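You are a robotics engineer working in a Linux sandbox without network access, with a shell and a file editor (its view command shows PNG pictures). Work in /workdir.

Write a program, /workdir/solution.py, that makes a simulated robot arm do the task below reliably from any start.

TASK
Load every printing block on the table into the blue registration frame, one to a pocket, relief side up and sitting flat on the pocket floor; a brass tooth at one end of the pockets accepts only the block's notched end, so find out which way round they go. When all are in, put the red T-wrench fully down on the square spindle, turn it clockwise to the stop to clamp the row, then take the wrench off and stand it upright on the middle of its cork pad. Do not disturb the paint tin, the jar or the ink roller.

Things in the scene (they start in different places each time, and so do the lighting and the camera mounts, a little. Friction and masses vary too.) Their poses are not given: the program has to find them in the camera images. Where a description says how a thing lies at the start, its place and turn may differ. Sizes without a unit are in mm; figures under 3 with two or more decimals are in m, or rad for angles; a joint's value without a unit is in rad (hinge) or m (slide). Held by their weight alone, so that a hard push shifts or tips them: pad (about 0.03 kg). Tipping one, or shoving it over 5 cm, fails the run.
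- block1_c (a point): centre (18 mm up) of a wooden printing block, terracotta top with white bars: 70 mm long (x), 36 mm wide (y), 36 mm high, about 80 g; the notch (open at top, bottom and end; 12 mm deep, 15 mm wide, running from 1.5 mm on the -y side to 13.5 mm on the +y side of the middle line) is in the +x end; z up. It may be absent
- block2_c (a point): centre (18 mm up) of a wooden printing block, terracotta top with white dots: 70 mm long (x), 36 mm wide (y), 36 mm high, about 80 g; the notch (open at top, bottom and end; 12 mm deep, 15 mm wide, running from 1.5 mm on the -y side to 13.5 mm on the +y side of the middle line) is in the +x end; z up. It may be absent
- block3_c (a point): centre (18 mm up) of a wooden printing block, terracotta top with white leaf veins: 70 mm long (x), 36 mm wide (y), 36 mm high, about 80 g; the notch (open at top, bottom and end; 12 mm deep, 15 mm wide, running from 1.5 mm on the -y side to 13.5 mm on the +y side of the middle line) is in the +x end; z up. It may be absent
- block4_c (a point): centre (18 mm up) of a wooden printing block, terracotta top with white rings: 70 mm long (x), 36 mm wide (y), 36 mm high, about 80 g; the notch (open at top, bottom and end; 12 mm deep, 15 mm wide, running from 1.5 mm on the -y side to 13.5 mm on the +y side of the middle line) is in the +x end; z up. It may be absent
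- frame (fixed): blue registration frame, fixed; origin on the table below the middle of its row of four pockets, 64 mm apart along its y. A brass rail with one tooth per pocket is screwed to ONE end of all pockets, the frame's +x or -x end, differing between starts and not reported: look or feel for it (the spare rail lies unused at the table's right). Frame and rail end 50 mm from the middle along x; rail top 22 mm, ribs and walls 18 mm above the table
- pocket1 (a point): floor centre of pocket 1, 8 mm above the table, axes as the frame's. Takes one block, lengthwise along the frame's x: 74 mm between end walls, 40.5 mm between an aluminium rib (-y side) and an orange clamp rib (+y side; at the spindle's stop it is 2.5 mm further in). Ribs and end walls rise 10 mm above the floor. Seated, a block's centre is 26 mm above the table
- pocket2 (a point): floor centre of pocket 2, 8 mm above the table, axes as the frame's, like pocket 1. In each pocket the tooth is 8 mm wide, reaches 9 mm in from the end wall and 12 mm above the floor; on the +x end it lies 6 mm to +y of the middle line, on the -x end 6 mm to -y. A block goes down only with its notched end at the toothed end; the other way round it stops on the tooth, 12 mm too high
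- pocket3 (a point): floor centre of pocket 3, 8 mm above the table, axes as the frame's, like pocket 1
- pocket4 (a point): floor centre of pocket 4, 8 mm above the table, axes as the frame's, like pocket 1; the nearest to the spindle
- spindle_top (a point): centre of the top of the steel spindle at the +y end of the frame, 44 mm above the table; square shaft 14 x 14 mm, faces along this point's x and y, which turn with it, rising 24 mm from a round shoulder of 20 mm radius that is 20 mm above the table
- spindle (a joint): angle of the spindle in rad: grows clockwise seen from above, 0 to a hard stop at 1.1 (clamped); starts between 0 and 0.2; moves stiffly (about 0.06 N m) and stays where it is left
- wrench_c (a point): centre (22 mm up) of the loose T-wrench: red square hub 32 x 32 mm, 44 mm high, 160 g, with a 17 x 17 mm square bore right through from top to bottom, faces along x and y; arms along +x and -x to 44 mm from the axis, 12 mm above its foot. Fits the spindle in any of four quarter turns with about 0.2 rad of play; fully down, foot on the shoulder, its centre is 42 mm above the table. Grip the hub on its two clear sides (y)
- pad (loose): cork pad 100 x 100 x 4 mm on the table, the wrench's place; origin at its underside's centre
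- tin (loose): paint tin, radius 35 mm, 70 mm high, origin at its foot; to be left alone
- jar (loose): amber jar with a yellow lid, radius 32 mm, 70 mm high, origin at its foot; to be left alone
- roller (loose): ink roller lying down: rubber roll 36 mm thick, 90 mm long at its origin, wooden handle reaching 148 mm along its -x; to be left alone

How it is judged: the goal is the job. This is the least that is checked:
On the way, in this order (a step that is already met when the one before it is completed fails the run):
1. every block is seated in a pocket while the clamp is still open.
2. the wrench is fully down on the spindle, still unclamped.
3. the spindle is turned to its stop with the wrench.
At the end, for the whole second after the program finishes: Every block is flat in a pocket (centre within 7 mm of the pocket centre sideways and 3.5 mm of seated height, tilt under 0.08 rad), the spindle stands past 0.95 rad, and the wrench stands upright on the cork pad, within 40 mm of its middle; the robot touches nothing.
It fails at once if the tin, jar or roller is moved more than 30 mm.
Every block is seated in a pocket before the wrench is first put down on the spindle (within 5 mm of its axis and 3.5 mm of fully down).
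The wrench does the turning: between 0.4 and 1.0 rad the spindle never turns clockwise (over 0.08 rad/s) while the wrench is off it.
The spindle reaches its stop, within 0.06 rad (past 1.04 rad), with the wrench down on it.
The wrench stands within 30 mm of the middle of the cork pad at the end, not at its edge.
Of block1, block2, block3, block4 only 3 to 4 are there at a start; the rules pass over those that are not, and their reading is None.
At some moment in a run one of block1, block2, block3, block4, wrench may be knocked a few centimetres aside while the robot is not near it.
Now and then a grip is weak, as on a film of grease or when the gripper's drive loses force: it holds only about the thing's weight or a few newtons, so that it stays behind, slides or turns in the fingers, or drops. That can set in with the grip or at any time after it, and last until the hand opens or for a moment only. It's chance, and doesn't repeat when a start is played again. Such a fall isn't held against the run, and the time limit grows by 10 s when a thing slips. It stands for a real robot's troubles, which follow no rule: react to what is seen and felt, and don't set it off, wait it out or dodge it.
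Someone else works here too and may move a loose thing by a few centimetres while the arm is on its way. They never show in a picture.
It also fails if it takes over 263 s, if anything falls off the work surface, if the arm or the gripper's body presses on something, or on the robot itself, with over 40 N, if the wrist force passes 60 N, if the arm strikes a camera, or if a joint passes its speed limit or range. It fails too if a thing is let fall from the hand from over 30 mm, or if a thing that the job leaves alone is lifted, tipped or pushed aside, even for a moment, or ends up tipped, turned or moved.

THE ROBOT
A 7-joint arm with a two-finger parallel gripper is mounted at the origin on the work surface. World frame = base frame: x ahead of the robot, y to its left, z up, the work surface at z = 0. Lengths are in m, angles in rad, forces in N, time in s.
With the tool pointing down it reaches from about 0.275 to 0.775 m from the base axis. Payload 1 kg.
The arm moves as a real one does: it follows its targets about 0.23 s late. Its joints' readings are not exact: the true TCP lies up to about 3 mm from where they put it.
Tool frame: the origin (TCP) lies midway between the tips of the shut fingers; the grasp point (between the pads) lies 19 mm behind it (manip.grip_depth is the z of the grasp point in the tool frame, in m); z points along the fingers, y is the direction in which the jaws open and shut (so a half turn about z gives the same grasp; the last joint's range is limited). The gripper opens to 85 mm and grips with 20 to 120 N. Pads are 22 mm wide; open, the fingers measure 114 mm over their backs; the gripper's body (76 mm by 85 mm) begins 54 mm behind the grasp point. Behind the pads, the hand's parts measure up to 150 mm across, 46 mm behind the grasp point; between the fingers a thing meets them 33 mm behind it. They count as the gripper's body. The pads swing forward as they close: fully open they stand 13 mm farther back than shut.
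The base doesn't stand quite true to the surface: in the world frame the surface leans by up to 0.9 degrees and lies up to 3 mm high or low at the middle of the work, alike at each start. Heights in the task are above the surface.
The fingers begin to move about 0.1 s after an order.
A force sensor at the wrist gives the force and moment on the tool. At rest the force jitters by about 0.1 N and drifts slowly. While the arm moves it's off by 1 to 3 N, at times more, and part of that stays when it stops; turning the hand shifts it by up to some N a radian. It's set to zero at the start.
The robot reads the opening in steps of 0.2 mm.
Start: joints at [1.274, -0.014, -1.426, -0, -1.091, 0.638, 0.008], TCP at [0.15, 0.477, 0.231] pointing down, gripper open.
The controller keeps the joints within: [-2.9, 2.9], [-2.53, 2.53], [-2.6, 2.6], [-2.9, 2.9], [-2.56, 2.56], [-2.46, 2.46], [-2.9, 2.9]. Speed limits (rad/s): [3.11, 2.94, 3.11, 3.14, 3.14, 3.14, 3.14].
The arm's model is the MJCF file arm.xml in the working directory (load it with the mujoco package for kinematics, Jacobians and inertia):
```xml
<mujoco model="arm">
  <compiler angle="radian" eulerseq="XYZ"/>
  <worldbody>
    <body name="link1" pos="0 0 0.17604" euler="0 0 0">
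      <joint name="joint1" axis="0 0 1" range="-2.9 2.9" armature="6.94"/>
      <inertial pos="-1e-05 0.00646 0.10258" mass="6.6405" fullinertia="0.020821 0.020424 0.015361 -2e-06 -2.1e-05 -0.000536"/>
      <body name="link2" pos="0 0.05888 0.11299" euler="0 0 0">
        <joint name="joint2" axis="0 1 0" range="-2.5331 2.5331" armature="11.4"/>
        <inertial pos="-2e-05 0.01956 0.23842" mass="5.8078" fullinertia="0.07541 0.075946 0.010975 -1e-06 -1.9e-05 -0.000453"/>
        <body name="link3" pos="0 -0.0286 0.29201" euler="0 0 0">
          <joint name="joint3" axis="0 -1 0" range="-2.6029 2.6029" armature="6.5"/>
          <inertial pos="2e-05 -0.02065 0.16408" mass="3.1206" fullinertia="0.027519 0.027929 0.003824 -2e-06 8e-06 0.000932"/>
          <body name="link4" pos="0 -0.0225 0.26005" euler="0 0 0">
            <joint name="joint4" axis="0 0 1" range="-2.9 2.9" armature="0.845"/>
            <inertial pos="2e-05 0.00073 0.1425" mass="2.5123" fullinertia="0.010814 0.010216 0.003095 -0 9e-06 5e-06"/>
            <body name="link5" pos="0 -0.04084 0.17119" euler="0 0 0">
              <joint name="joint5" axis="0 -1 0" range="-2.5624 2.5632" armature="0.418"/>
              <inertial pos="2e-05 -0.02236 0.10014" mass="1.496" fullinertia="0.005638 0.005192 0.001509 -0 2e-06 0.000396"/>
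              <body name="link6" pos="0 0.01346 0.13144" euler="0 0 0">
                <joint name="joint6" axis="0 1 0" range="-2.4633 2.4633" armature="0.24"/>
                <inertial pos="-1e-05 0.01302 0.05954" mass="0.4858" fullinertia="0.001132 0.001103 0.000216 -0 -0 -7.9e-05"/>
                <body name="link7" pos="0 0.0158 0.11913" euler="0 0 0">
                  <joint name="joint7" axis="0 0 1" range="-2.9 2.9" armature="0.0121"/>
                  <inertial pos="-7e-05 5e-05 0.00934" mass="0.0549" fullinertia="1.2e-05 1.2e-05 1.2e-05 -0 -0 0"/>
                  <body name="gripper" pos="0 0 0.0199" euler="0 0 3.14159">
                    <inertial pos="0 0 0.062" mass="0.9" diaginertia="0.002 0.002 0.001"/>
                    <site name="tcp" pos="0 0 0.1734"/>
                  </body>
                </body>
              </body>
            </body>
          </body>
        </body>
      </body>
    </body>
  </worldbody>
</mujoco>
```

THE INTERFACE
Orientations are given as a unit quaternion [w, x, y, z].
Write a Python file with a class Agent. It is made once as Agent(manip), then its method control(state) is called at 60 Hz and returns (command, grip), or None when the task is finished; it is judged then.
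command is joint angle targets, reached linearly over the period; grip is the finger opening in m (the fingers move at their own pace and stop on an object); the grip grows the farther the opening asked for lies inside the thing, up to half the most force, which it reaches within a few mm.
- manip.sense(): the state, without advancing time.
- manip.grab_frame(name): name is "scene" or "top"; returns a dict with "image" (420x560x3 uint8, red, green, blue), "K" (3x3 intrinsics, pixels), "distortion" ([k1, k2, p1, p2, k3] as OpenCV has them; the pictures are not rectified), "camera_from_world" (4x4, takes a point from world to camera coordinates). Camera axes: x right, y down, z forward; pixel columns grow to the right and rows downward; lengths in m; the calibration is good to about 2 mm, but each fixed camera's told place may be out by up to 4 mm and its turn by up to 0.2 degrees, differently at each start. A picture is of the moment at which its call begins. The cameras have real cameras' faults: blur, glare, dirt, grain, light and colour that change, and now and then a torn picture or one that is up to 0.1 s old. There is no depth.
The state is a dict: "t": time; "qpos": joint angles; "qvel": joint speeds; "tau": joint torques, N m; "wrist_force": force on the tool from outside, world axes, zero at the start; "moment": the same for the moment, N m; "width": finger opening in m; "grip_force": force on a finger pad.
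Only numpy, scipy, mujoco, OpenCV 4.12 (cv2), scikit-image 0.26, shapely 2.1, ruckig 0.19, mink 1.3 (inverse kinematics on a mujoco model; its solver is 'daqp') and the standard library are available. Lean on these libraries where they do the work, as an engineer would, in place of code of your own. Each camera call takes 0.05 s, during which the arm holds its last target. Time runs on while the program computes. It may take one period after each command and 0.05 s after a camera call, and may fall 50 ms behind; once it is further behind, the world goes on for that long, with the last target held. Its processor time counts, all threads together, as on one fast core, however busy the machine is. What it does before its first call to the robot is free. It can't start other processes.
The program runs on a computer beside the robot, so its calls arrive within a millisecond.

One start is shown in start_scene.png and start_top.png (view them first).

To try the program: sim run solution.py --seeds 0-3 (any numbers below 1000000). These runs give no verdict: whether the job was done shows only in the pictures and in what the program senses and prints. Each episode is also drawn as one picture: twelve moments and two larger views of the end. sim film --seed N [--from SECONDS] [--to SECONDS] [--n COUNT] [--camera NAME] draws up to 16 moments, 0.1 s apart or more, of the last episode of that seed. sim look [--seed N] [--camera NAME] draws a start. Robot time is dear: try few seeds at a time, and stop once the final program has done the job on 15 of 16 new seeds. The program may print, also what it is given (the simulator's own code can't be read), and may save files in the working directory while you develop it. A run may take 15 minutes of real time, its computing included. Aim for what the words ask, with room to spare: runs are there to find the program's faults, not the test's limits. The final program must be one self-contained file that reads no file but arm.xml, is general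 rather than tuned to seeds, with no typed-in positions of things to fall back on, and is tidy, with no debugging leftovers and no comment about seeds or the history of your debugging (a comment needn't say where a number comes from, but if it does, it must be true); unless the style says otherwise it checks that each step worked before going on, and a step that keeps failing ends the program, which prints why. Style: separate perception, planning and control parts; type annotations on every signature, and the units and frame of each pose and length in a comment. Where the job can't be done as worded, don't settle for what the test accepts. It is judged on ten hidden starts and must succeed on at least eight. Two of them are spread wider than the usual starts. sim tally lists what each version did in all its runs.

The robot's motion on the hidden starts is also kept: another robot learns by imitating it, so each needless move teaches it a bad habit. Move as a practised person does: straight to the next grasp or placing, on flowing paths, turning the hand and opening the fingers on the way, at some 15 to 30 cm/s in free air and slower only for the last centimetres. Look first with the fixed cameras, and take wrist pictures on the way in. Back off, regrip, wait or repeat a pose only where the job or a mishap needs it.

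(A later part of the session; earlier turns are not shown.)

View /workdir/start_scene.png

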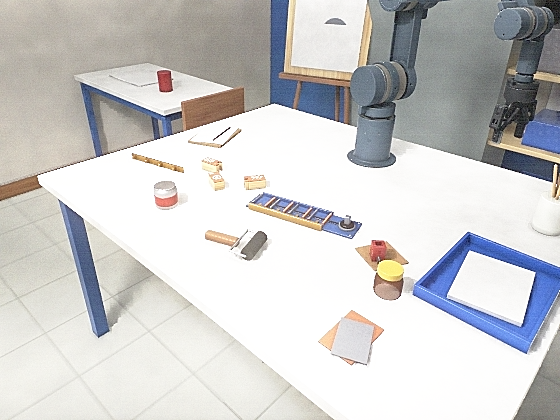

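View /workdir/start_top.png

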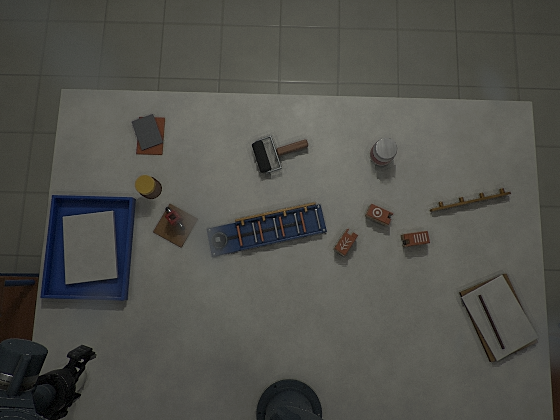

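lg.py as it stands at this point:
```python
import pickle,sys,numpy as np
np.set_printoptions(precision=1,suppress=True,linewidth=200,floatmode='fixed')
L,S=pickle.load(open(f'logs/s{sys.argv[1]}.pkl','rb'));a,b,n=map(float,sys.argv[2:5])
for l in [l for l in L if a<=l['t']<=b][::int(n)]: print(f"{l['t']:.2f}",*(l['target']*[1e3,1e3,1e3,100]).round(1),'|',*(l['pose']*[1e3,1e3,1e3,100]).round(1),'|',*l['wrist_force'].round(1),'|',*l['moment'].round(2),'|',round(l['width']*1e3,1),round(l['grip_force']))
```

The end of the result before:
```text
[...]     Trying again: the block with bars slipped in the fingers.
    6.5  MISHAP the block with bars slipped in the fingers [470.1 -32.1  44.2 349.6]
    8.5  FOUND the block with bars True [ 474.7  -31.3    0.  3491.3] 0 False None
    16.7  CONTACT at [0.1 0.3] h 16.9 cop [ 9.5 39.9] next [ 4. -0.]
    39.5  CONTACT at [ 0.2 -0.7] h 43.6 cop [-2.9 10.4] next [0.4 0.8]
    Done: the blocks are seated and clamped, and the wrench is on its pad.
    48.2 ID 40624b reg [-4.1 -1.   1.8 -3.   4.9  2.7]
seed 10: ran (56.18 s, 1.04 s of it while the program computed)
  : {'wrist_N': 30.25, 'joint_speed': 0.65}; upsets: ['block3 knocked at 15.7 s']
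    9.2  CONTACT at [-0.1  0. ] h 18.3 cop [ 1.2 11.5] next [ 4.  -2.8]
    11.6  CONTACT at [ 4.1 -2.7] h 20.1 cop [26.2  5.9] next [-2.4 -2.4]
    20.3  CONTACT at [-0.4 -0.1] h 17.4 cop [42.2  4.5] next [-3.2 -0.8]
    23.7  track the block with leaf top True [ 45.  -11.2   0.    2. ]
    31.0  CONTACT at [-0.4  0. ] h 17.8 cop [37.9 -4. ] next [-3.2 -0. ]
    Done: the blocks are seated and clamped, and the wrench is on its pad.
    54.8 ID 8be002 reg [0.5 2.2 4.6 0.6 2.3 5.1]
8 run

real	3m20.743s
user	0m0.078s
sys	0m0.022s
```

```bash
cd /workdir; python lg.py 3 4.7 5.9 2; echo;  python lg.py 5 25.0 27 4; python - <<'E'
import pickle,numpy as np
np.set_printoptions(precision=1,suppress=True,linewidth=200)
for s in range(3,11):
    O=pickle.load(open(f'logs/s{s}.pkl','rb'))[0][0]['obs'];print(s,'base',O[0][1]*1e3)
    for a,b in zip(O,O[1:]):
        if isinstance(a[0],str): print('  ',a[0],a[2][:2]*1e3,'yaw',round(a[2][3],2),'val',b[1]*1e3, round(a[3]*1e3,1) if a[0]=='touch' else round(a[4][3],2))
E
```

```text
4.71 549.6 -37.2 18.0 -86.1 | 548.7 -37.1 22.4 -86.1 | 0.2 0.0 -0.8 | -0.0 0.01 -0.0 | 54.0 0
4.74 549.6 -37.2 18.0 -86.1 | 548.7 -37.2 21.1 -86.1 | -0.1 -0.2 -0.7 | -0.0 0.01 -0.0 | 54.0 0
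4.78 549.6 -37.2 18.0 -86.1 | 548.9 -37.2 20.3 -86.1 | -0.4 -0.3 -0.7 | -0.0 0.01 -0.01 | 54.0 0
4.81 549.6 -37.2 18.0 -86.1 | 549.1 -37.2 19.8 -86.1 | -0.1 -0.1 -0.5 | 0.0 0.02 -0.01 | 54.0 0
4.84 549.6 -37.2 18.0 -86.1 | 549.4 -37.2 19.5 -86.1 | -0.2 0.1 -0.6 | -0.01 0.01 -0.0 | 52.4 0
4.88 549.6 -37.2 18.0 -86.1 | 549.7 -37.2 19.4 -86.1 | 0.0 0.2 -0.4 | -0.0 0.01 -0.0 | 50.4 0
4.91 549.6 -37.2 18.0 -86.1 | 549.9 -37.3 19.3 -86.1 | -0.4 0.1 -0.4 | -0.01 0.01 0.0 | 48.4 0
4.94 549.6 -37.2 18.0 -86.1 | 550.0 -37.3 19.2 -86.1 | -0.2 -0.2 -0.4 | -0.01 0.01 -0.01 | 46.3 0
4.97 549.6 -37.2 18.0 -86.1 | 550.1 -37.3 19.2 -86.1 | -0.2 -0.2 -0.2 | 0.0 0.01 -0.0 | 44.5 0
5.01 549.6 -37.2 18.0 -86.1 | 550.1 -37.3 19.1 -86.1 | -0.2 -0.4 -0.2 | -0.0 0.01 -0.0 | 42.5 0
5.04 549.6 -37.2 18.0 -86.1 | 550.1 -37.3 18.9 -86.1 | -0.1 -0.1 0.3 | 0.09 -0.05 -0.01 | 40.5 0
5.08 549.6 -37.2 18.0 -86.1 | 550.1 -37.3 18.9 -86.1 | 0.1 -0.9 -0.2 | -0.02 0.01 0.0 | 38.5 0
5.11 549.6 -37.2 18.0 -86.1 | 550.1 -37.2 18.8 -86.1 | -0.4 -0.8 0.0 | -0.0 0.03 0.0 | 36.4 0
5.14 549.6 -37.2 18.0 -86.1 | 550.2 -37.3 18.8 -86.1 | -1.3 -0.7 13.8 | -0.08 0.23 -0.0 | 35.5 26
5.17 549.6 -37.2 18.4 -86.1 | 550.2 -37.2 18.8 -86.1 | -2.5 -0.3 14.7 | 0.0 0.43 -0.01 | 35.3 33
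5.21 549.6 -37.2 19.3 -86.1 | 550.2 -37.2 18.9 -86.1 | -3.5 -0.1 17.6 | 0.02 0.6 -0.0 | 35.1 40
5.24 549.6 -37.2 21.2 -86.1 | 550.2 -37.2 18.9 -86.1 | -3.8 0.2 20.4 | 0.03 0.7 -0.0 | 35.1 44
5.28 549.6 -37.2 24.1 -86.1 | 550.2 -37.2 18.9 -86.1 | -3.7 0.2 20.4 | 0.02 0.69 -0.0 | 35.1 45
5.31 549.6 -37.2 28.1 -86.1 | 550.2 -37.2 18.8 -86.1 | 2.7 -1.0 2.5 | -0.08 -0.19 -0.0 | 35.1 43
5.34 549.6 -37.2 33.0 -86.1 | 550.2 -37.2 18.7 -86.1 | -0.1 -0.3 -0.7 | 0.0 0.0 -0.0 | 35.1 44
5.38 549.6 -37.2 38.6 -86.1 | 550.1 -37.2 18.7 -86.1 | -0.3 -0.4 -1.5 | 0.01 0.03 0.0 | 35.1 44
5.41 549.6 -37.2 44.6 -86.1 | 550.2 -37.2 18.7 -86.1 | 0.4 -0.3 -1.0 | -0.0 -0.01 -0.01 | 35.8 15
5.44 549.6 -37.2 50.5 -86.1 | 549.7 -37.2 18.7 -86.1 | 1.0 -0.4 -0.7 | 0.0 -0.09 0.0 | 36.0 5
5.47 549.6 -37.2 56.4 -86.1 | 548.2 -37.1 19.3 -86.1 | 0.3 -0.1 -2.0 | 0.0 -0.06 -0.0 | 36.0 3
5.51 549.7 -37.4 61.7 -86.0 | 546.2 -37.0 21.0 -86.1 | -0.4 -0.5 -2.4 | 0.02 0.0 -0.0 | 36.0 3
5.54 550.2 -37.9 66.4 -85.7 | 544.8 -36.9 24.1 -86.1 | 0.1 -0.3 -2.7 | 0.02 0.03 -0.0 | 36.0 3
5.58 551.3 -38.9 70.0 -85.1 | 544.5 -36.9 28.5 -86.1 | -0.2 -0.6 -1.2 | -0.01 0.05 0.0 | 36.0 2
5.61 553.2 -40.8 72.5 -83.9 | 545.1 -37.0 34.1 -86.1 | -0.3 -0.7 -0.5 | -0.04 0.08 -0.01 | 36.0 1
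5.64 555.9 -43.6 73.9 -82.1 | 546.3 -37.1 40.3 -86.1 | -0.2 -0.6 -0.0 | 0.01 0.02 -0.0 | 33.5 0
5.67 559.6 -47.1 74.5 -79.9 | 547.9 -37.3 46.8 -86.1 | -0.1 -0.2 0.7 | 0.01 0.01 -0.0 | 28.1 0
5.71 563.8 -51.0 74.6 -77.2 | 549.7 -37.8 52.9 -85.7 | -1.1 1.2 2.0 | 0.02 0.02 -0.0 | 24.5 0
5.74 568.5 -55.2 74.3 -74.3 | 551.5 -38.6 58.6 -85.0 | -0.7 0.9 1.1 | 0.02 0.02 -0.01 | 24.1 0
5.78 573.4 -59.4 74.0 -71.2 | 553.5 -39.8 63.3 -84.1 | 0.3 -0.4 0.6 | 0.03 0.03 -0.01 | 25.4 0
5.81 578.2 -63.3 73.9 -68.2 | 555.8 -41.5 67.3 -82.9 | -1.1 0.3 -0.6 | 0.03 0.06 -0.01 | 29.9 0
5.84 582.7 -66.8 73.9 -65.4 | 558.5 -43.6 71.2 -81.4 | -1.1 -0.5 0.3 | 0.02 0.03 0.0 | 34.9 0
5.88 586.7 -69.5 74.1 -62.9 | 561.0 -46.2 74.2 -79.7 | -0.9 1.5 0.7 | 0.02 0.02 -0.01 | 39.8 0

25.01 636.5 -203.6 88.0 99.5 | 646.1 -136.4 92.0 71.6 | 0.1 0.3 0.2 | -0.0 -0.0 -0.01 | 85.0 0
25.07 634.3 -217.9 88.0 107.3 | 643.7 -154.6 93.3 79.4 | 0.7 0.8 -0.5 | -0.01 -0.01 0.01 | 85.0 0
25.14 632.1 -228.7 88.0 113.8 | 641.9 -172.5 93.9 87.2 | 0.9 -2.1 1.4 | -0.02 -0.01 0.01 | 85.0 0
25.21 629.9 -235.8 88.0 118.3 | 639.7 -189.4 93.8 94.9 | 1.0 -1.9 0.5 | -0.03 0.0 0.0 | 85.0 0
25.27 627.8 -239.5 88.0 120.6 | 637.4 -204.3 93.6 102.1 | 0.3 -1.3 0.2 | -0.04 -0.01 0.01 | 85.0 0
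25.34 626.9 -240.4 87.6 121.2 | 635.0 -216.4 93.4 108.2 | 0.7 -0.7 0.5 | -0.04 -0.01 0.0 | 85.0 0
25.46 626.9 -240.5 84.9 121.2 | 631.3 -230.0 93.2 115.5 | 0.5 -0.3 -0.4 | -0.04 0.01 -0.01 | 85.0 0
25.52 626.9 -240.5 78.9 121.2 | 630.0 -233.9 93.1 117.9 | 0.2 -0.3 -0.6 | -0.03 0.02 0.0 | 85.0 0
25.59 626.9 -240.5 71.2 121.2 | 629.5 -236.1 92.9 119.4 | -0.4 -0.1 0.0 | -0.02 0.02 -0.0 | 85.0 0
25.66 626.9 -240.5 63.2 121.2 | 629.6 -237.5 91.2 120.3 | 0.8 0.3 0.5 | 0.0 0.03 0.0 | 85.0 0
25.73 626.9 -240.5 55.2 121.2 | 630.6 -238.9 87.0 120.8 | 1.0 0.5 1.1 | -0.02 -0.01 0.01 | 85.0 0
25.79 626.9 -240.5 47.2 121.2 | 630.5 -239.6 79.5 121.0 | 0.5 -0.9 0.8 | -0.01 -0.01 0.01 | 85.0 0
25.86 626.9 -240.5 39.2 121.2 | 629.0 -239.7 70.1 121.2 | 1.1 0.1 0.7 | 0.01 0.01 0.0 | 85.0 0
25.93 626.9 -240.5 31.2 121.2 | 627.6 -239.7 60.4 121.2 | -0.5 0.5 0.2 | -0.0 0.02 -0.0 | 85.0 0
25.99 626.9 -240.5 23.2 121.2 | 626.9 -239.7 51.4 121.2 | 0.1 -0.4 -0.0 | -0.01 0.01 0.01 | 85.0 0
26.06 626.9 -240.5 16.3 121.2 | 626.7 -239.9 43.2 121.2 | -0.7 -0.4 0.7 | -0.01 0.02 0.0 | 85.0 0
26.12 626.9 -240.5 12.7 121.2 | 626.8 -240.1 35.4 121.2 | -1.0 0.3 0.4 | -0.02 -0.0 0.01 | 85.0 0
26.19 626.9 -240.5 12.0 121.2 | 626.8 -240.2 27.9 121.2 | -0.2 0.0 0.8 | -0.01 0.01 0.01 | 85.0 0
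26.31 626.9 -240.5 12.0 121.2 | 626.2 -240.1 17.7 121.2 | 0.1 0.0 -0.5 | -0.01 0.02 0.01 | 85.0 0
26.38 626.9 -240.5 12.0 121.2 | 626.1 -240.1 14.8 121.2 | -0.0 0.3 -0.3 | 0.0 0.0 -0.0 | 85.0 0
26.44 626.9 -240.5 12.0 121.2 | 626.5 -240.3 13.6 121.2 | 0.2 -0.0 -0.7 | -0.0 -0.0 0.01 | 85.0 0
26.51 626.9 -240.5 12.0 121.2 | 626.9 -240.5 13.3 121.2 | -0.0 0.0 -0.1 | -0.0 -0.01 0.01 | 81.4 0
26.57 626.9 -240.5 12.0 121.2 | 627.2 -240.6 13.3 121.2 | 0.3 0.2 0.2 | -0.0 -0.0 0.0 | 77.4 0
26.64 626.9 -240.5 12.0 121.2 | 627.4 -240.6 13.2 121.2 | 0.2 0.1 -0.2 | -0.0 0.01 -0.01 | 73.3 0
26.71 626.9 -240.5 12.0 121.2 | 627.5 -240.7 13.1 121.2 | -2.5 0.9 14.3 | 0.3 0.55 0.06 | 69.5 15
26.77 626.9 -240.5 12.8 121.2 | 627.6 -240.7 13.3 121.2 | -4.0 1.6 21.2 | 0.36 0.69 0.07 | 69.1 37
26.84 626.9 -240.5 16.5 121.2 | 627.6 -240.7 13.3 121.2 | -4.8 1.8 26.6 | 0.4 0.83 0.08 | 68.8 44
26.91 626.9 -240.5 24.5 121.2 | 627.6 -240.7 13.3 121.3 | -4.9 1.8 26.5 | 0.4 0.83 0.09 | 68.8 44
26.98 626.9 -240.5 35.6 121.2 | 627.6 -240.8 13.5 121.3 | -5.2 1.7 33.8 | 0.4 0.81 0.11 | 68.6 61
3 base [-1.3  2.2]
   touch [550.1 -37.2] yaw -0.86 val [0.7] 0.0
   touch [544.9 -39.2] yaw -0.85 val [1.1] 0.0
   place [544.9 -39.2] yaw -0.85 val [2.6 3.9] 0.0
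   touch [ 537.9 -206.1] yaw -1.36 val [0.3] 0.0
   place [ 537.9 -206.1] yaw -1.36 val [3.  4.4] 0.0
   touch [ 371.4 -399.9] yaw -1.24 val [0.9] 0.0
   place [ 371.4 -399.9] yaw -1.24 val [2.  4.3] 0.0
   touch [ 468.7 -345. ] yaw 1.69 val [-0.3] 0.0
   place [ 468.7 -345. ] yaw 1.69 val [-4.1  4.2] 0.0
   touch [418.  427.8] yaw 0.51 val [4.4] 0.0
4 base [ 1.4 -1. ]
   touch [ 558.6 -306.2] yaw -0.33 val [-0.3] 0.0
   place [ 558.6 -306.2] yaw -0.33 val [-0.3  2.6] 0.11
   touch [ 444.4 -166.9] yaw -2.59 val [1.6] 0.0
   place [ 444.4 -166.9] yaw -2.59 val [9.7 4.1] 0.11
   touch [ 533.3 -419.8] yaw -3.36 val [-0.1] 0.0
   place [ 533.3 -419.8] yaw -3.36 val [10.7  4.6] 0.11
   touch [529.2 -78.8] yaw 1.29 val [-3.2] 0.0
   touch [521.2 -91.7] yaw 1.3 val [-4.] 0.0
   touch [ 514.3 -100.5] yaw 1.31 val [-4.1] 0.0
   place [ 514.3 -100.5] yaw 1.31 val [3.5 6.8] -1.46
   touch [533.4 258.2] yaw -0.23 val [5.5] 0.0
5 base [-0.7 -2. ]
   touch [469.9 -80.5] yaw 1.72 val [1.6] 1.5
   place [469.9 -80.5] yaw 1.72 val [2.2 1.7] 0.16
   touch [ 507.  -303.6] yaw -0.54 val [-4.8] -2.9
   place [ 507.  -303.6] yaw -0.54 val [-0.8  1.4] 0.16
   touch [ 627.5 -240.7] yaw 1.21 val [-1.9] 0.0
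   touch [517.1  15.4] yaw 0.16 val [-4.9] -2.9
   touch [515.7  11.4] yaw 0.15 val [-6.9] -3.5
   place [515.7  11.4] yaw 0.15 val [-0.6  1.5] 0.16
   touch [481.5 330. ] yaw -0.51 val [1.8] 3.8
6 base [0.1 2.6]
   touch [473.6  24.4] yaw 1.85 val [-1.2] 0.0
   place [473.6  24.4] yaw 1.85 val [-0.4  3.4] -0.09
   touch [ 621.4 -314.1] yaw -2.05 val [0.1] 0.0
   place [ 621.4 -314.1] yaw -2.05 val [6.2 2.9] -0.09
   touch [ 461.5 -221.3] yaw 2.06 val [-2.6] 0.0
   place [ 461.5 -221.3] yaw 2.06 val [0.7 3.6] -0.09
   touch [ 574.2 -194.7] yaw -2.35 val [-0.7] 0.0
   place [ 574.2 -194.7] yaw -2.35 val [6.2 3. ] -0.09
   touch [480.7 336.2] yaw 1.56 val [-1.7] 0.0
7 base [0.2 2.5]
   touch [ 583.9 -318.3] yaw -1.09 val [1.3] 0.0
   place [ 583.9 -318.3] yaw -1.09 val [3.1 3. ] -0.13
   touch [469.5 -50.3] yaw -2.12 val [-0.3] 0.0
   place [469.5 -50.3] yaw -2.12 val [5.5 3.2] -0.13
   touch [ 377.4 -285.5] yaw -2.97 val [-2.3] 0.0
   place [ 377.4 -285.5] yaw -2.97 val [5.1 5.4] -0.13
   touch [ 516.4 -455.6] yaw 0.78 val [0.3] 0.0
   place [ 516.4 -455.6] yaw 0.78 val [1.2 7.1] -1.7
   touch [444.5 208.6] yaw -1.14 val [3.8] 0.0
8 base [-1.8  0.5]
   touch [463.7 -30.1] yaw -0.01 val [0.4] 0.0
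   place [463.7 -30.1] yaw -0.01 val [0.3 4.1] -0.25
   touch [ 392.4 -246.6] yaw 1.23 val [0.9] 0.0
   place [ 392.4 -246.6] yaw 1.23 val [-1.6  4.4] -0.25
   touch [ 368.7 -356.1] yaw -2.76 val [-0.9] 0.0
   place [ 368.7 -356.1] yaw -2.76 val [3.2 3.3] -0.25
   touch [ 582.8 -346.8] yaw 1.03 val [0.1] 0.0
   place [ 582.8 -346.8] yaw 1.03 val [1.1 8. ] -1.82
   touch [511.1 313.9] yaw -0.55 val [2.5] 0.0
9 base [-6.3 -2.6]
   touch [472.7 -32.3] yaw 0.35 val [-0.2] 0.0
   touch [470.2 -33.2] yaw 0.35 val [-0.3] 0.0
   place [470.2 -33.2] yaw 0.35 val [-7.6 -1. ] -2.91
   touch [ 426.2 -151. ] yaw -2.61 val [-0.2] 0.0
   place [ 426.2 -151. ] yaw -2.61 val [-7.3 -0.2] 0.23
   touch [ 593.6 -372.6] yaw -2.35 val [-0.7] 0.0
   place [ 593.6 -372.6] yaw -2.35 val [-6.4  0.5] 0.23
   touch [465.  346.6] yaw 1.12 val [4.] -0.9
10 base [-2.1 -0.8]
   touch [ 537.2 -328.4] yaw 1.85 val [1.2] 0.0
   place [ 537.2 -328.4] yaw 1.85 val [0.7 2.5] 0.15
   touch [443.2 -54.3] yaw -1.99 val [-0.5] 0.0
   place [443.2 -54.3] yaw -1.99 val [3.2 3. ] 0.15
   touch [ 534.3 -444.2] yaw -2.32 val [1.] 0.0
   place [ 534.3 -444.2] yaw -2.32 val [4.  3.4] 0.15
   touch [ 425.1 -272.2] yaw -2.78 val [-0.1] 0.0
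   place [ 425.1 -272.2] yaw -2.78 val [2.5 3.5] 0.15
   touch [362.5 230.2] yaw 0.55 val [2.5] 0.0
```

```bash
cd /workdir; python - <<'E'
import pickle,numpy as np
for s in (4,5,7,10):
    L=pickle.load(open(f'logs/s{s}.pkl','rb'))[0]
    for i in range(1,len(L)):
        if L[i]['hold'] and not L[i-1]['hold']:
            W=L[i-19:i+1];y=L[i]['pose'][3];ax=np.array([np.cos(y),np.sin(y),0])
            print(s,round(L[i]['t'],1),' '.join(f"{l['moment']@ax*100:4.0f}" for l in W),'| w',[round(l['width']*1e3,1) for l in W[-3:]],' g',' '.join(f"{l['grip_force']:.1f}" for l in W[-11:-1]))
print('weak')
for s in range(3,11):
    L=pickle.load(open(f'logs/s{s}.pkl','rb'))[0];t0=0
    for i in range(1,len(L)):
        if L[i]['hold'] and not L[i-1]['hold']: t0=L[i]['t']
        if L[i]['hold'] and L[i]['grip_force']<20<=L[i-1]['grip_force']: print(s,round(L[i]['t'],2),round(L[i]['t']-t0,2),[round(l['grip_force']) for l in L[i:i+30:2]])
E
```

```text
4 6.2    1    1    1    1    1    2    2    2    2    2    2    2   12    2    0   -0    0   -1   -0    8 | w [37.4, 36.4, 35.5]  g 0.0 0.0 0.0 0.2 0.0 0.0 0.0 0.0 0.0 0.0
4 16.3    0    0    0   -0    0    1    0    0   -0    1    0    0   -1    0   -1   -0   -1   -0    0  -37 | w [37.4, 36.4, 35.5]  g 0.0 0.0 0.0 0.0 0.0 0.0 0.0 0.0 0.0 0.0
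4 27.2   -1   -1   -0   -1   -0   -1   -1   -1   -1   -0    0   -0   -1   -1    1    2    0    1    2  -22 | w [37.4, 36.4, 35.5]  g 0.0 0.0 0.0 0.0 0.0 0.0 0.0 0.0 0.0 0.0
4 34.7    1    0    0    1    1    1    0    0    0   -0    0    0    1    0    1    0    1    1   17  122 | w [71.5, 70.4, 69.7]  g 0.0 0.0 0.0 0.0 0.0 0.0 0.0 0.0 0.0 1.4
4 42.0    1    1    1    0    0    0    0    0    0    0   -1   -0    0   -1   -0   -0    0    1    0   77 | w [71.5, 70.4, 69.5]  g 0.0 0.0 0.0 0.0 0.0 0.0 0.0 0.0 0.0 0.0
4 49.2    1    1    1   -0   -0   -0    0    0   -0   -0    0    0    1    1    0   -0    1    0   -0   73 | w [71.5, 70.4, 69.5]  g 0.0 0.0 0.0 0.0 0.0 0.0 0.0 0.0 0.0 0.0
4 56.2    2    1    2    2    2    1    2    2    2    2    1    2    1    1    2    2    1    6   -1  -19 | w [33.5, 32.4, 31.7]  g 0.0 0.0 0.0 0.0 0.0 0.0 0.0 0.0 0.0 0.2
5 5.7    0   -0    0   -1    1    0   -0   -1   -0   -1   -0    0   -1   -0    3    2    3    3    4   48 | w [37.4, 36.4, 35.5]  g 0.0 0.0 0.0 0.0 0.0 0.0 0.0 0.0 0.0 0.0
5 17.5    0    1   -0   -0   -1   -0   -0   -0   -0    0    0   11   -2   -4   -4   -3   -2   -4   -3    1 | w [37.4, 36.4, 35.5]  g 0.0 0.0 0.1 0.0 0.0 0.0 0.0 0.0 0.0 0.0
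5 26.7   -0    0   -1   -0    0    0    0   -1   -0   -0   -1   -0    0   -0    0    0   -0    0   -9   62 | w [71.5, 70.4, 69.5]  g 0.0 0.0 0.0 0.0 0.0 0.0 0.0 0.0 0.0 0.0
5 49.7   -2   -1   -1   -1   -1   -2   -1   -3   -2   -1   -2   -2   -2   -5   -5   -4   -4   -3   -4    7 | w [37.4, 36.4, 35.5]  g 0.0 0.0 0.0 0.0 0.0 0.0 0.0 0.0 0.0 0.0
5 56.6   -1   -1   -1    0   -0   -0   -1   -0   -0   -0   11   -2   -3   -4   -3   -4   -4   -4   -4    8 | w [37.4, 36.4, 35.5]  g 0.0 0.1 0.0 0.0 0.0 0.0 0.0 0.0 0.0 0.0
5 65.6   -1   -2   -1   -1   -1   -0   -0   -1    0    1    2    3    4    4    2    3    4    3    3  -16 | w [33.5, 32.4, 31.7]  g 0.1 0.2 0.3 0.1 0.2 0.2 0.2 0.1 0.1 0.2
5 72.8   -1   -1   -2   -1   -1   -1   -1   -1   -1    5   -4    4    4    3    1    3    3    2    3  -17 | w [33.5, 32.4, 31.7]  g 0.3 0.0 0.3 0.1 0.2 0.1 0.1 0.1 0.1 0.1
7 6.1   -1   -1   -2   -2   -1   -1   -2   -1   -2   -1   -2   -2   -2   -2   11   -2   -3   -3   -4  -27 | w [37.4, 36.4, 35.5]  g 0.0 0.0 0.0 0.0 0.0 0.4 0.0 0.0 0.0 0.0
7 12.8   -2   -2   -2   -1   -1   -2   -1   -2   -2   -1   -1   -1   -2   -1   -2   -1   -2   -4    5  -51 | w [37.4, 36.4, 35.5]  g 0.0 0.0 0.0 0.0 0.0 0.0 0.0 0.0 0.0 0.3
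7 22.9   -2   -0   -1   -0   -1   -1    0   -0   -1    0    1    0   -1   -0    0   -0   -1   12   -1  -45 | w [37.4, 36.4, 35.5]  g 0.0 0.0 0.0 0.0 0.0 0.0 0.0 0.0 0.3 0.0
7 31.2    0   -0    0    1    0    1    0    1   -0    0    0   -0   -0    1   -1   -1   -8    1   -0   77 | w [71.5, 70.4, 69.5]  g 0.0 0.0 0.0 0.0 0.0 0.0 0.0 0.1 0.0 0.0
7 38.8   -1   -2   -1   -1   -2   -2   -1   -1   -2   -1   -2   -1   -1   -2   -1   -1   -2   -1   -5  -28 | w [33.5, 32.4, 31.7]  g 0.0 0.0 0.0 0.0 0.0 0.0 0.0 0.0 0.0 0.2
10 6.2    1    1    1    1    1    1    0    1    1    1   -7    2    3    2    3    2    2    3    3   33 | w [37.4, 36.4, 35.5]  g 0.0 0.0 0.0 0.0 0.0 0.0 0.0 0.0 0.0 0.0
10 17.0   -1   -1   -2   -1   -2   -2   -2   -2   -2   -2   -2   -2   -2   -2   -3   -2   -2    3   -3  -60 | w [37.4, 36.4, 35.5]  g 0.0 0.0 0.0 0.0 0.0 0.0 0.0 0.0 0.0 0.0
10 27.2   -2   -1   -2   -1   -1   -1   -1   -1   -1   -1   -1   -1    0   -1   -1   -1   -2   -1   -3  -49 | w [37.4, 36.4, 35.5]  g 0.0 0.0 0.0 0.0 0.0 0.0 0.0 0.0 0.0 0.0
10 37.9   -2   -1   -1   -0    0   -1   -0   -1   -0   -0   -0   -1   -1   -2   -0   -1   -1   -1   14  -52 | w [37.4, 36.4, 35.5]  g 0.0 0.0 0.0 0.0 0.0 0.0 0.0 0.0 0.0 0.3
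10 45.1    0    0    1   -0    0    1    0    0    0    1    1    1    1   -0    0    0    0    0    1    2 | w [33.5, 32.4, 31.7]  g 0.0 0.0 0.0 0.0 0.0 0.0 0.0 0.0 0.0 0.0
weak
3 5.41 0.28 [15, 5, 3, 3, 3, 2, 1, 0, 0, 0, 0, 0, 0, 0, 0]
4 34.95 0.28 [19, 16, 15, 15, 14, 13, 11, 7, 1, 0, 0, 0, 0, 0, 0]
4 42.23 0.25 [19, 15, 14, 13, 13, 12, 11, 9, 5, 0, 0, 0, 0, 0, 0]
5 49.93 0.25 [15, 5, 4, 3, 3, 3, 2, 1, 0, 0, 0, 0, 0, 0, 0]
5 65.89 0.28 [12, 11, 10, 10, 9, 8, 7, 5, 0, 0, 0, 0, 0, 0, 0]
9 6.21 0.28 [15, 5, 3, 2, 2, 2, 1, 0, 0, 0, 0, 0, 0, 0, 0]
```

```bash
cd /workdir; cat > cal.py <<'E'
import pickle,numpy as np,sys
from scipy.optimize import minimize
np.set_printoptions(precision=2,suppress=True,linewidth=200)
def rows(p):
    x,y=p[0]-.4,p[1];return np.array([[1,0,x,y,0,0],[0,1,0,0,x,y]])
U=lambda a:np.array([np.cos(a),np.sin(a)]);Vv=lambda a:U(a+np.pi/2)
def off(W,yaw):
    w=np.array([l['width'] for l in W]);m=np.array([l['moment'][:2]@U(yaw) for l in W]);W0=min((.032,.036,.07),key=lambda x:abs(x-w[-1]-.0005))
    k=w>W0+.0002;w,m=w[k],m[k];m=m-np.median(m[:6]);best=(.03**2,0)
    for i in range(5,len(m)-2):
        a=np.clip(m[i+1:],-.04,.04).mean();g=min(m[i]**2,.06**2)+a*a*(len(m)-i-1)
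        if g>best[0]: best=(g,np.sign(a)*(w[i]+.0005-W0)/2)
    return best[1],W0
D=[]
for s in eval(sys.argv[1]):
    L=pickle.load(open(f'logs/s{s}.pkl','rb'))[0];O=L[0]['obs'];I=[i for i in range(1,len(L)) if L[i]['hold'] and not L[i-1]['hold']]
    H=[];X=[];y=[];k=[]
    if not isinstance(O[0][0],str):
        H+=list(O[0][0]);y+=list(O[0][1]*1e3);k+=[0,0];X+=[[0,0,0,1,0],[0,0,0,0,1]]
    for a,b in zip(O,O[1:]):
        if not isinstance(a[0],str):continue
        if a[0]=='touch':
            i=min(I,key=lambda i:np.abs(L[i]['pose']-a[2]).sum());o,W0=off(L[i-22:i+1],a[2][3])
            if b[2][0,0]>1e-6: continue
            H+=list(b[0]);y+=list((b[1]-a[3]+o)*1e3);k+=[1];X+=[[0,1,0,0,0]]
        elif np.trace(b[2])<1.5e-6:
            H+=list(b[0]);y+=list(b[1]*1e3);k+=[2,2];v=Vv(a[4][3]);X+=[[0,v[0],1,0,0],[1,v[1],0,0,0]]
    D.append((s,np.array(H),np.array(X),np.array(y),np.array(k)))
sc=np.array([0,0,1,0,0,1]);sp=np.array([0,0,0,-1,1,0])
def f(th,cols,out=False):
    e=np.exp(th);P=np.diag([e[0]]*2+[e[1]]*4)**2+e[2]**2*np.outer(sc,sc)+e[3]**2*np.outer(sp,sp);A=[];b=[];ld=0
    for s,H,X,y,k in D:
        C=np.linalg.cholesky(H@P@H.T+np.diag(e[4:][k]**2));A.append(np.linalg.solve(C,np.c_[H,X][:,cols]));b.append(np.linalg.solve(C,y));ld+=np.log(np.diag(C)).sum()
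    A=np.vstack(A);b=np.concatenate(b);c=np.linalg.lstsq(A,b,rcond=None)[0]
    if out:
        print(cols,'sig',e,'\n mean',c,'\n +-',np.sqrt(np.diag(np.linalg.inv(A.T@A))))
        if out>1:
          for s,H,X,y,k in D:
            C=np.linalg.cholesky(H@P@H.T+np.diag(e[4:][k]**2));print(s,' '.join(f"{'btp'[kk]}{r:.1f}" for kk,r in zip(k,np.diag(C)*np.linalg.solve(C,y-np.c_[H,X][:,cols]@c))))
    return ld+.5*((A@c-b)**2).sum()
for cols,o in([0,1,2,3,4,5],1),([0,1,2,3,4,5,9,10],2),(list(range(11)),1):
    r=minimize(f,np.log([3,1,2,2,1.5,.6,.6]),args=(cols,),bounds=[(-2,3)]*7);print(f(r.x,cols,o))
E
OMP_NUM_THREADS=1 python cal.py "range(3,11)"
```

```text
[0, 1, 2, 3, 4, 5] sig [1.86 0.51 0.9  1.79 0.4  3.74 0.46] 
 mean [ 0.1   1.96  3.31 -5.08  4.46  2.72] 
 +- [0.66 0.66 0.46 0.99 0.71 0.68]
107.24055641545466
[0, 1, 2, 3, 4, 5, 9, 10] sig [1.87 0.63 0.93 1.81 0.14 3.71 0.38] 
 mean [ 1.14  1.77 -1.35 -3.59  5.39  2.3  -2.99  0.56] 
 +- [0.7  0.71 1.12 0.99 1.26 0.71 0.65 0.67]
3 b0.0 b2.0 t-5.3 t-3.6 p-0.4 p0.4 t-2.9 p-0.3 p0.5 t-2.8 p0.3 p0.1 t1.2 p-1.2 p-0.1 t1.1
4 b2.7 b-1.1 t-6.4 p0.0 p1.4 t0.3 p2.0 p0.3 t5.0 p0.4 p0.4 t0.7 t0.1 t0.1 p0.1 p-0.2 t1.6
5 b0.6 b-2.2 t5.0 p0.4 p0.7 t-7.5 p0.2 p0.2 t0.4 t-5.5 t-8.5 p-0.3 p0.0 t1.1
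6 b1.5 b2.4 t4.2 p0.8 p-1.0 t-0.7 p0.7 p-0.5 t-0.4 p-0.3 p-0.2 t-0.2 p0.4 p-0.5 t0.3
7 b1.5 b2.4 t-5.9 p-0.9 p-0.1 t-0.8 p-0.0 p0.2 t6.5 p0.3 p2.1 t2.0 p-0.8 p-1.4 t0.5
8 b-0.5 b0.3 t-3.8 p0.1 p1.3 t3.4 p0.2 p-0.2 t1.2 p-0.0 p-0.1 t0.3 p-0.0 p0.1 t-0.4
9 b-5.0 b-2.8 t-3.3 p-0.9 p-0.6 t0.3 p0.1 p0.7 t2.1 p0.3 p0.6 t-1.5
10 b-0.8 b-0.9 t7.4 p0.9 p1.4 t-0.8 p0.9 p-0.0 t-0.6 p0.5 p-0.0 t8.3 p-0.4 p0.1 t0.7
98.42716014849357
[0, 1, 2, 3, 4, 5, 6, 7, 8, 9, 10] sig [1.87 0.67 0.95 1.83 0.14 3.77 0.36] 
 mean [ 1.16  1.8  -1.42 -3.74  6.29  2.52 -0.43  0.21 -0.06 -3.05  0.89] 
 +- [0.7  0.7  1.97 1.   1.86 0.78 0.38 0.15 0.34 0.95 0.87]
97.45925607738387
```

```bash
cd /workdir; sed -i 's/np.sign(a)\*/-np.sign(a)*/' cal.py; OMP_NUM_THREADS=1 python cal.py "range(3,11)"; python - <<'E'
import pickle,numpy as np
for s in (5,10):
    L=pickle.load(open(f'logs/s{s}.pkl','rb'))[0]
    for i in range(1,len(L)):
        if L[i]['hold'] and not L[i-1]['hold']:
            W=L[i-19:i+1];y=L[i]['pose'][3];ax=np.array([np.cos(y),np.sin(y),0]);ay=np.cross([0,0,1],ax)
            print(s,round(L[i]['t'],1),' '.join(f"{l['wrist_force']@ay*10:3.0f}" for l in W),'|',' '.join(f"{l['wrist_force'][2]*10:3.0f}" for l in W))
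E
```

```text
[0, 1, 2, 3, 4, 5] sig [1.86 0.36 0.84 1.88 0.38 2.13 0.47] 
 mean [ 0.07  1.95  3.27 -5.41  4.39  2.04] 
 +- [0.66 0.66 0.42 0.97 0.72 0.64]
83.3922117376656
[0, 1, 2, 3, 4, 5, 9, 10] sig [1.87 0.56 0.81 1.86 0.14 2.19 0.39] 
 mean [ 1.01  1.95 -0.92 -4.09  4.53  2.04 -2.69  0.04] 
 +- [0.7  0.7  1.09 0.98 1.23 0.66 0.63 0.64]
3 b0.0 b2.0 t-0.2 t-0.8 p-0.9 p0.5 t0.0 p-0.5 p0.6 t0.0 p0.1 p0.2 t1.3 p-0.9 p-0.1 t0.7
4 b2.7 b-1.2 t0.5 p-0.0 p0.8 t0.5 p1.6 p0.3 t0.3 p0.5 p0.4 t0.6 t-0.0 t-0.0 p0.3 p-0.3 t1.7
5 b0.6 b-2.2 t-0.9 p0.4 p0.6 t0.1 p0.1 p0.1 t0.6 t0.2 t0.3 p-0.3 p-0.1 t-7.9
6 b1.5 b2.4 t0.2 p0.8 p-1.0 t-0.9 p0.5 p-0.4 t2.6 p-0.2 p-0.1 t-0.3 p0.3 p-0.4 t0.2
7 b1.5 b2.4 t-1.0 p-1.2 p-0.1 t-0.7 p-0.2 p0.3 t-7.2 p0.4 p2.1 t-1.1 p-0.7 p-1.7 t0.6
8 b-0.5 b0.3 t-0.1 p-0.1 p1.2 t0.3 p0.4 p-0.1 t-1.7 p-0.2 p-0.0 t0.4 p-0.0 p0.1 t-0.3
9 b-5.0 b-2.8 t0.4 p-0.8 p-0.9 t0.5 p0.1 p0.6 t-0.9 p0.2 p0.6 t1.1
10 b-0.8 b-0.9 t-1.5 p1.0 p0.9 t-0.8 p0.6 p-0.1 t-0.7 p0.3 p-0.0 t-8.5 p-0.3 p0.1 t0.4
75.8364435667833
[0, 1, 2, 3, 4, 5, 6, 7, 8, 9, 10] sig [1.87 0.57 0.8  1.86 0.14 2.22 0.38] 
 mean [ 0.99  1.97 -0.17 -4.15  4.33  1.96 -0.08  0.13 -0.18 -2.37 -0.06] 
 +- [0.7  0.7  1.93 0.99 1.81 0.74 0.36 0.15 0.34 0.94 0.84]
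75.31267803757832
5 5.7  -1  -1   2  -4  -5   2   0  -2  -1  -1  -1  -1  -2  -4   3   1   4   3   5  17 |  -8  -4  -3  -6  -2  -3  -4  -3  -5  -3   0  -3  -1  -1   2   0  -4  -0   0 107
5 17.5   0   2   3   2   1  -2  -0   1   0   0   0  11  -2  -5  -5  -2  -3  -4  -5   4 |  -1  -4   2   2   0   2   3   3   2   1   3   3   1   2  -1  -1   0  -1   1 102
5 26.7  -1  -4  -5  -2  -3  -3  -4   0  -4  -4  -2  -2  -1  -1  -1  -1  -2  -1 -12  27 |  -3  -4  -6  -7  -5  -4  -4  -1  -4   0  -1   2  -1   1  -1  -2   1   0  -2 143
5 49.7  -2  -4  -3  -2  -2  -0  -2  -3  -6  -4  -4  -5  -3 -10 -10  -6  -5  -4  -5   7 |  -2   1   1   1   3   1  -0   1   2  -1  -0  -1  -0  -2  -1   2   1   0  -0 108
5 56.6  -4  -4  -1  -5  -1  -4  -2  -2  -2  -1  10  -2  -8  -8  -4  -7  -8  -7  -5   8 |  -2  -1  -1   0   1  -1  -1   1   1   3   4   1   0   4   2   4   5   3   1 114
5 65.6  -3  -5  -2  -1  -2   2  -2   0   0  -2  -5  -3   4   1  -3  -1   0  -1  -1  -2 |  -4  -3  -3  -1  -1  -0   0   3   3  10  11   9   4   6   6   8   7   6   9 100
5 72.8   1  -4  -3  -2  -3  -0  -5  -1  -6  -5  -7  -1   7   0  -0  -4  -1  -3  -1  -4 |   2   1  -2  -3   1  -1   0   0   2   5   4   6   1   5   5   3   5   5   5  84
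10 6.2  -1  -2  -2  -1   1   1  -2  -3   1  -0 -12   3   4   1   5   2   4   3   7  16 |  -1   1  -4  -2   1  -3  -3   1   1  -1  -1  -1   0  -2  -0  -0  -1  -1  -1  96
10 17.0   0   4   3   5   3   4   2   4   3   3   3   3   5   5   5   6   5  14   1 -23 |   2  -0   3   2  -0   2   0   3   2   2   2   1   4   2   1   1   1   1   2 113
10 27.2   1   1   3   7   6   3   3   4   3   3   2   3   3   5   3   2   5   3   3 -24 |  -5  -4  -5  -2  -2  -1  -1  -1   0   2  -1  -2  -0   2  -3  -1  -2  -2   2 112
10 37.9   5   3   3   9   4   4   5   3   1   1  -1   1   0   2   2   4   1   1  12 -17 |  -3  -2  -5  -5  -1   0  -5  -4   1  -1   1  -3  -1  -1   1   0   1   0   0 116
10 45.1  -2  -2  -4  -3  -1  -3  -3  -2   0   1   1  -2  -0  -1   0  -2   0   2  -1   1 |   1   1   1   1   1  -2  -1   0  -2  -2  -1  -1  -0  -1   0  -1  -1  -3  -3 105
```

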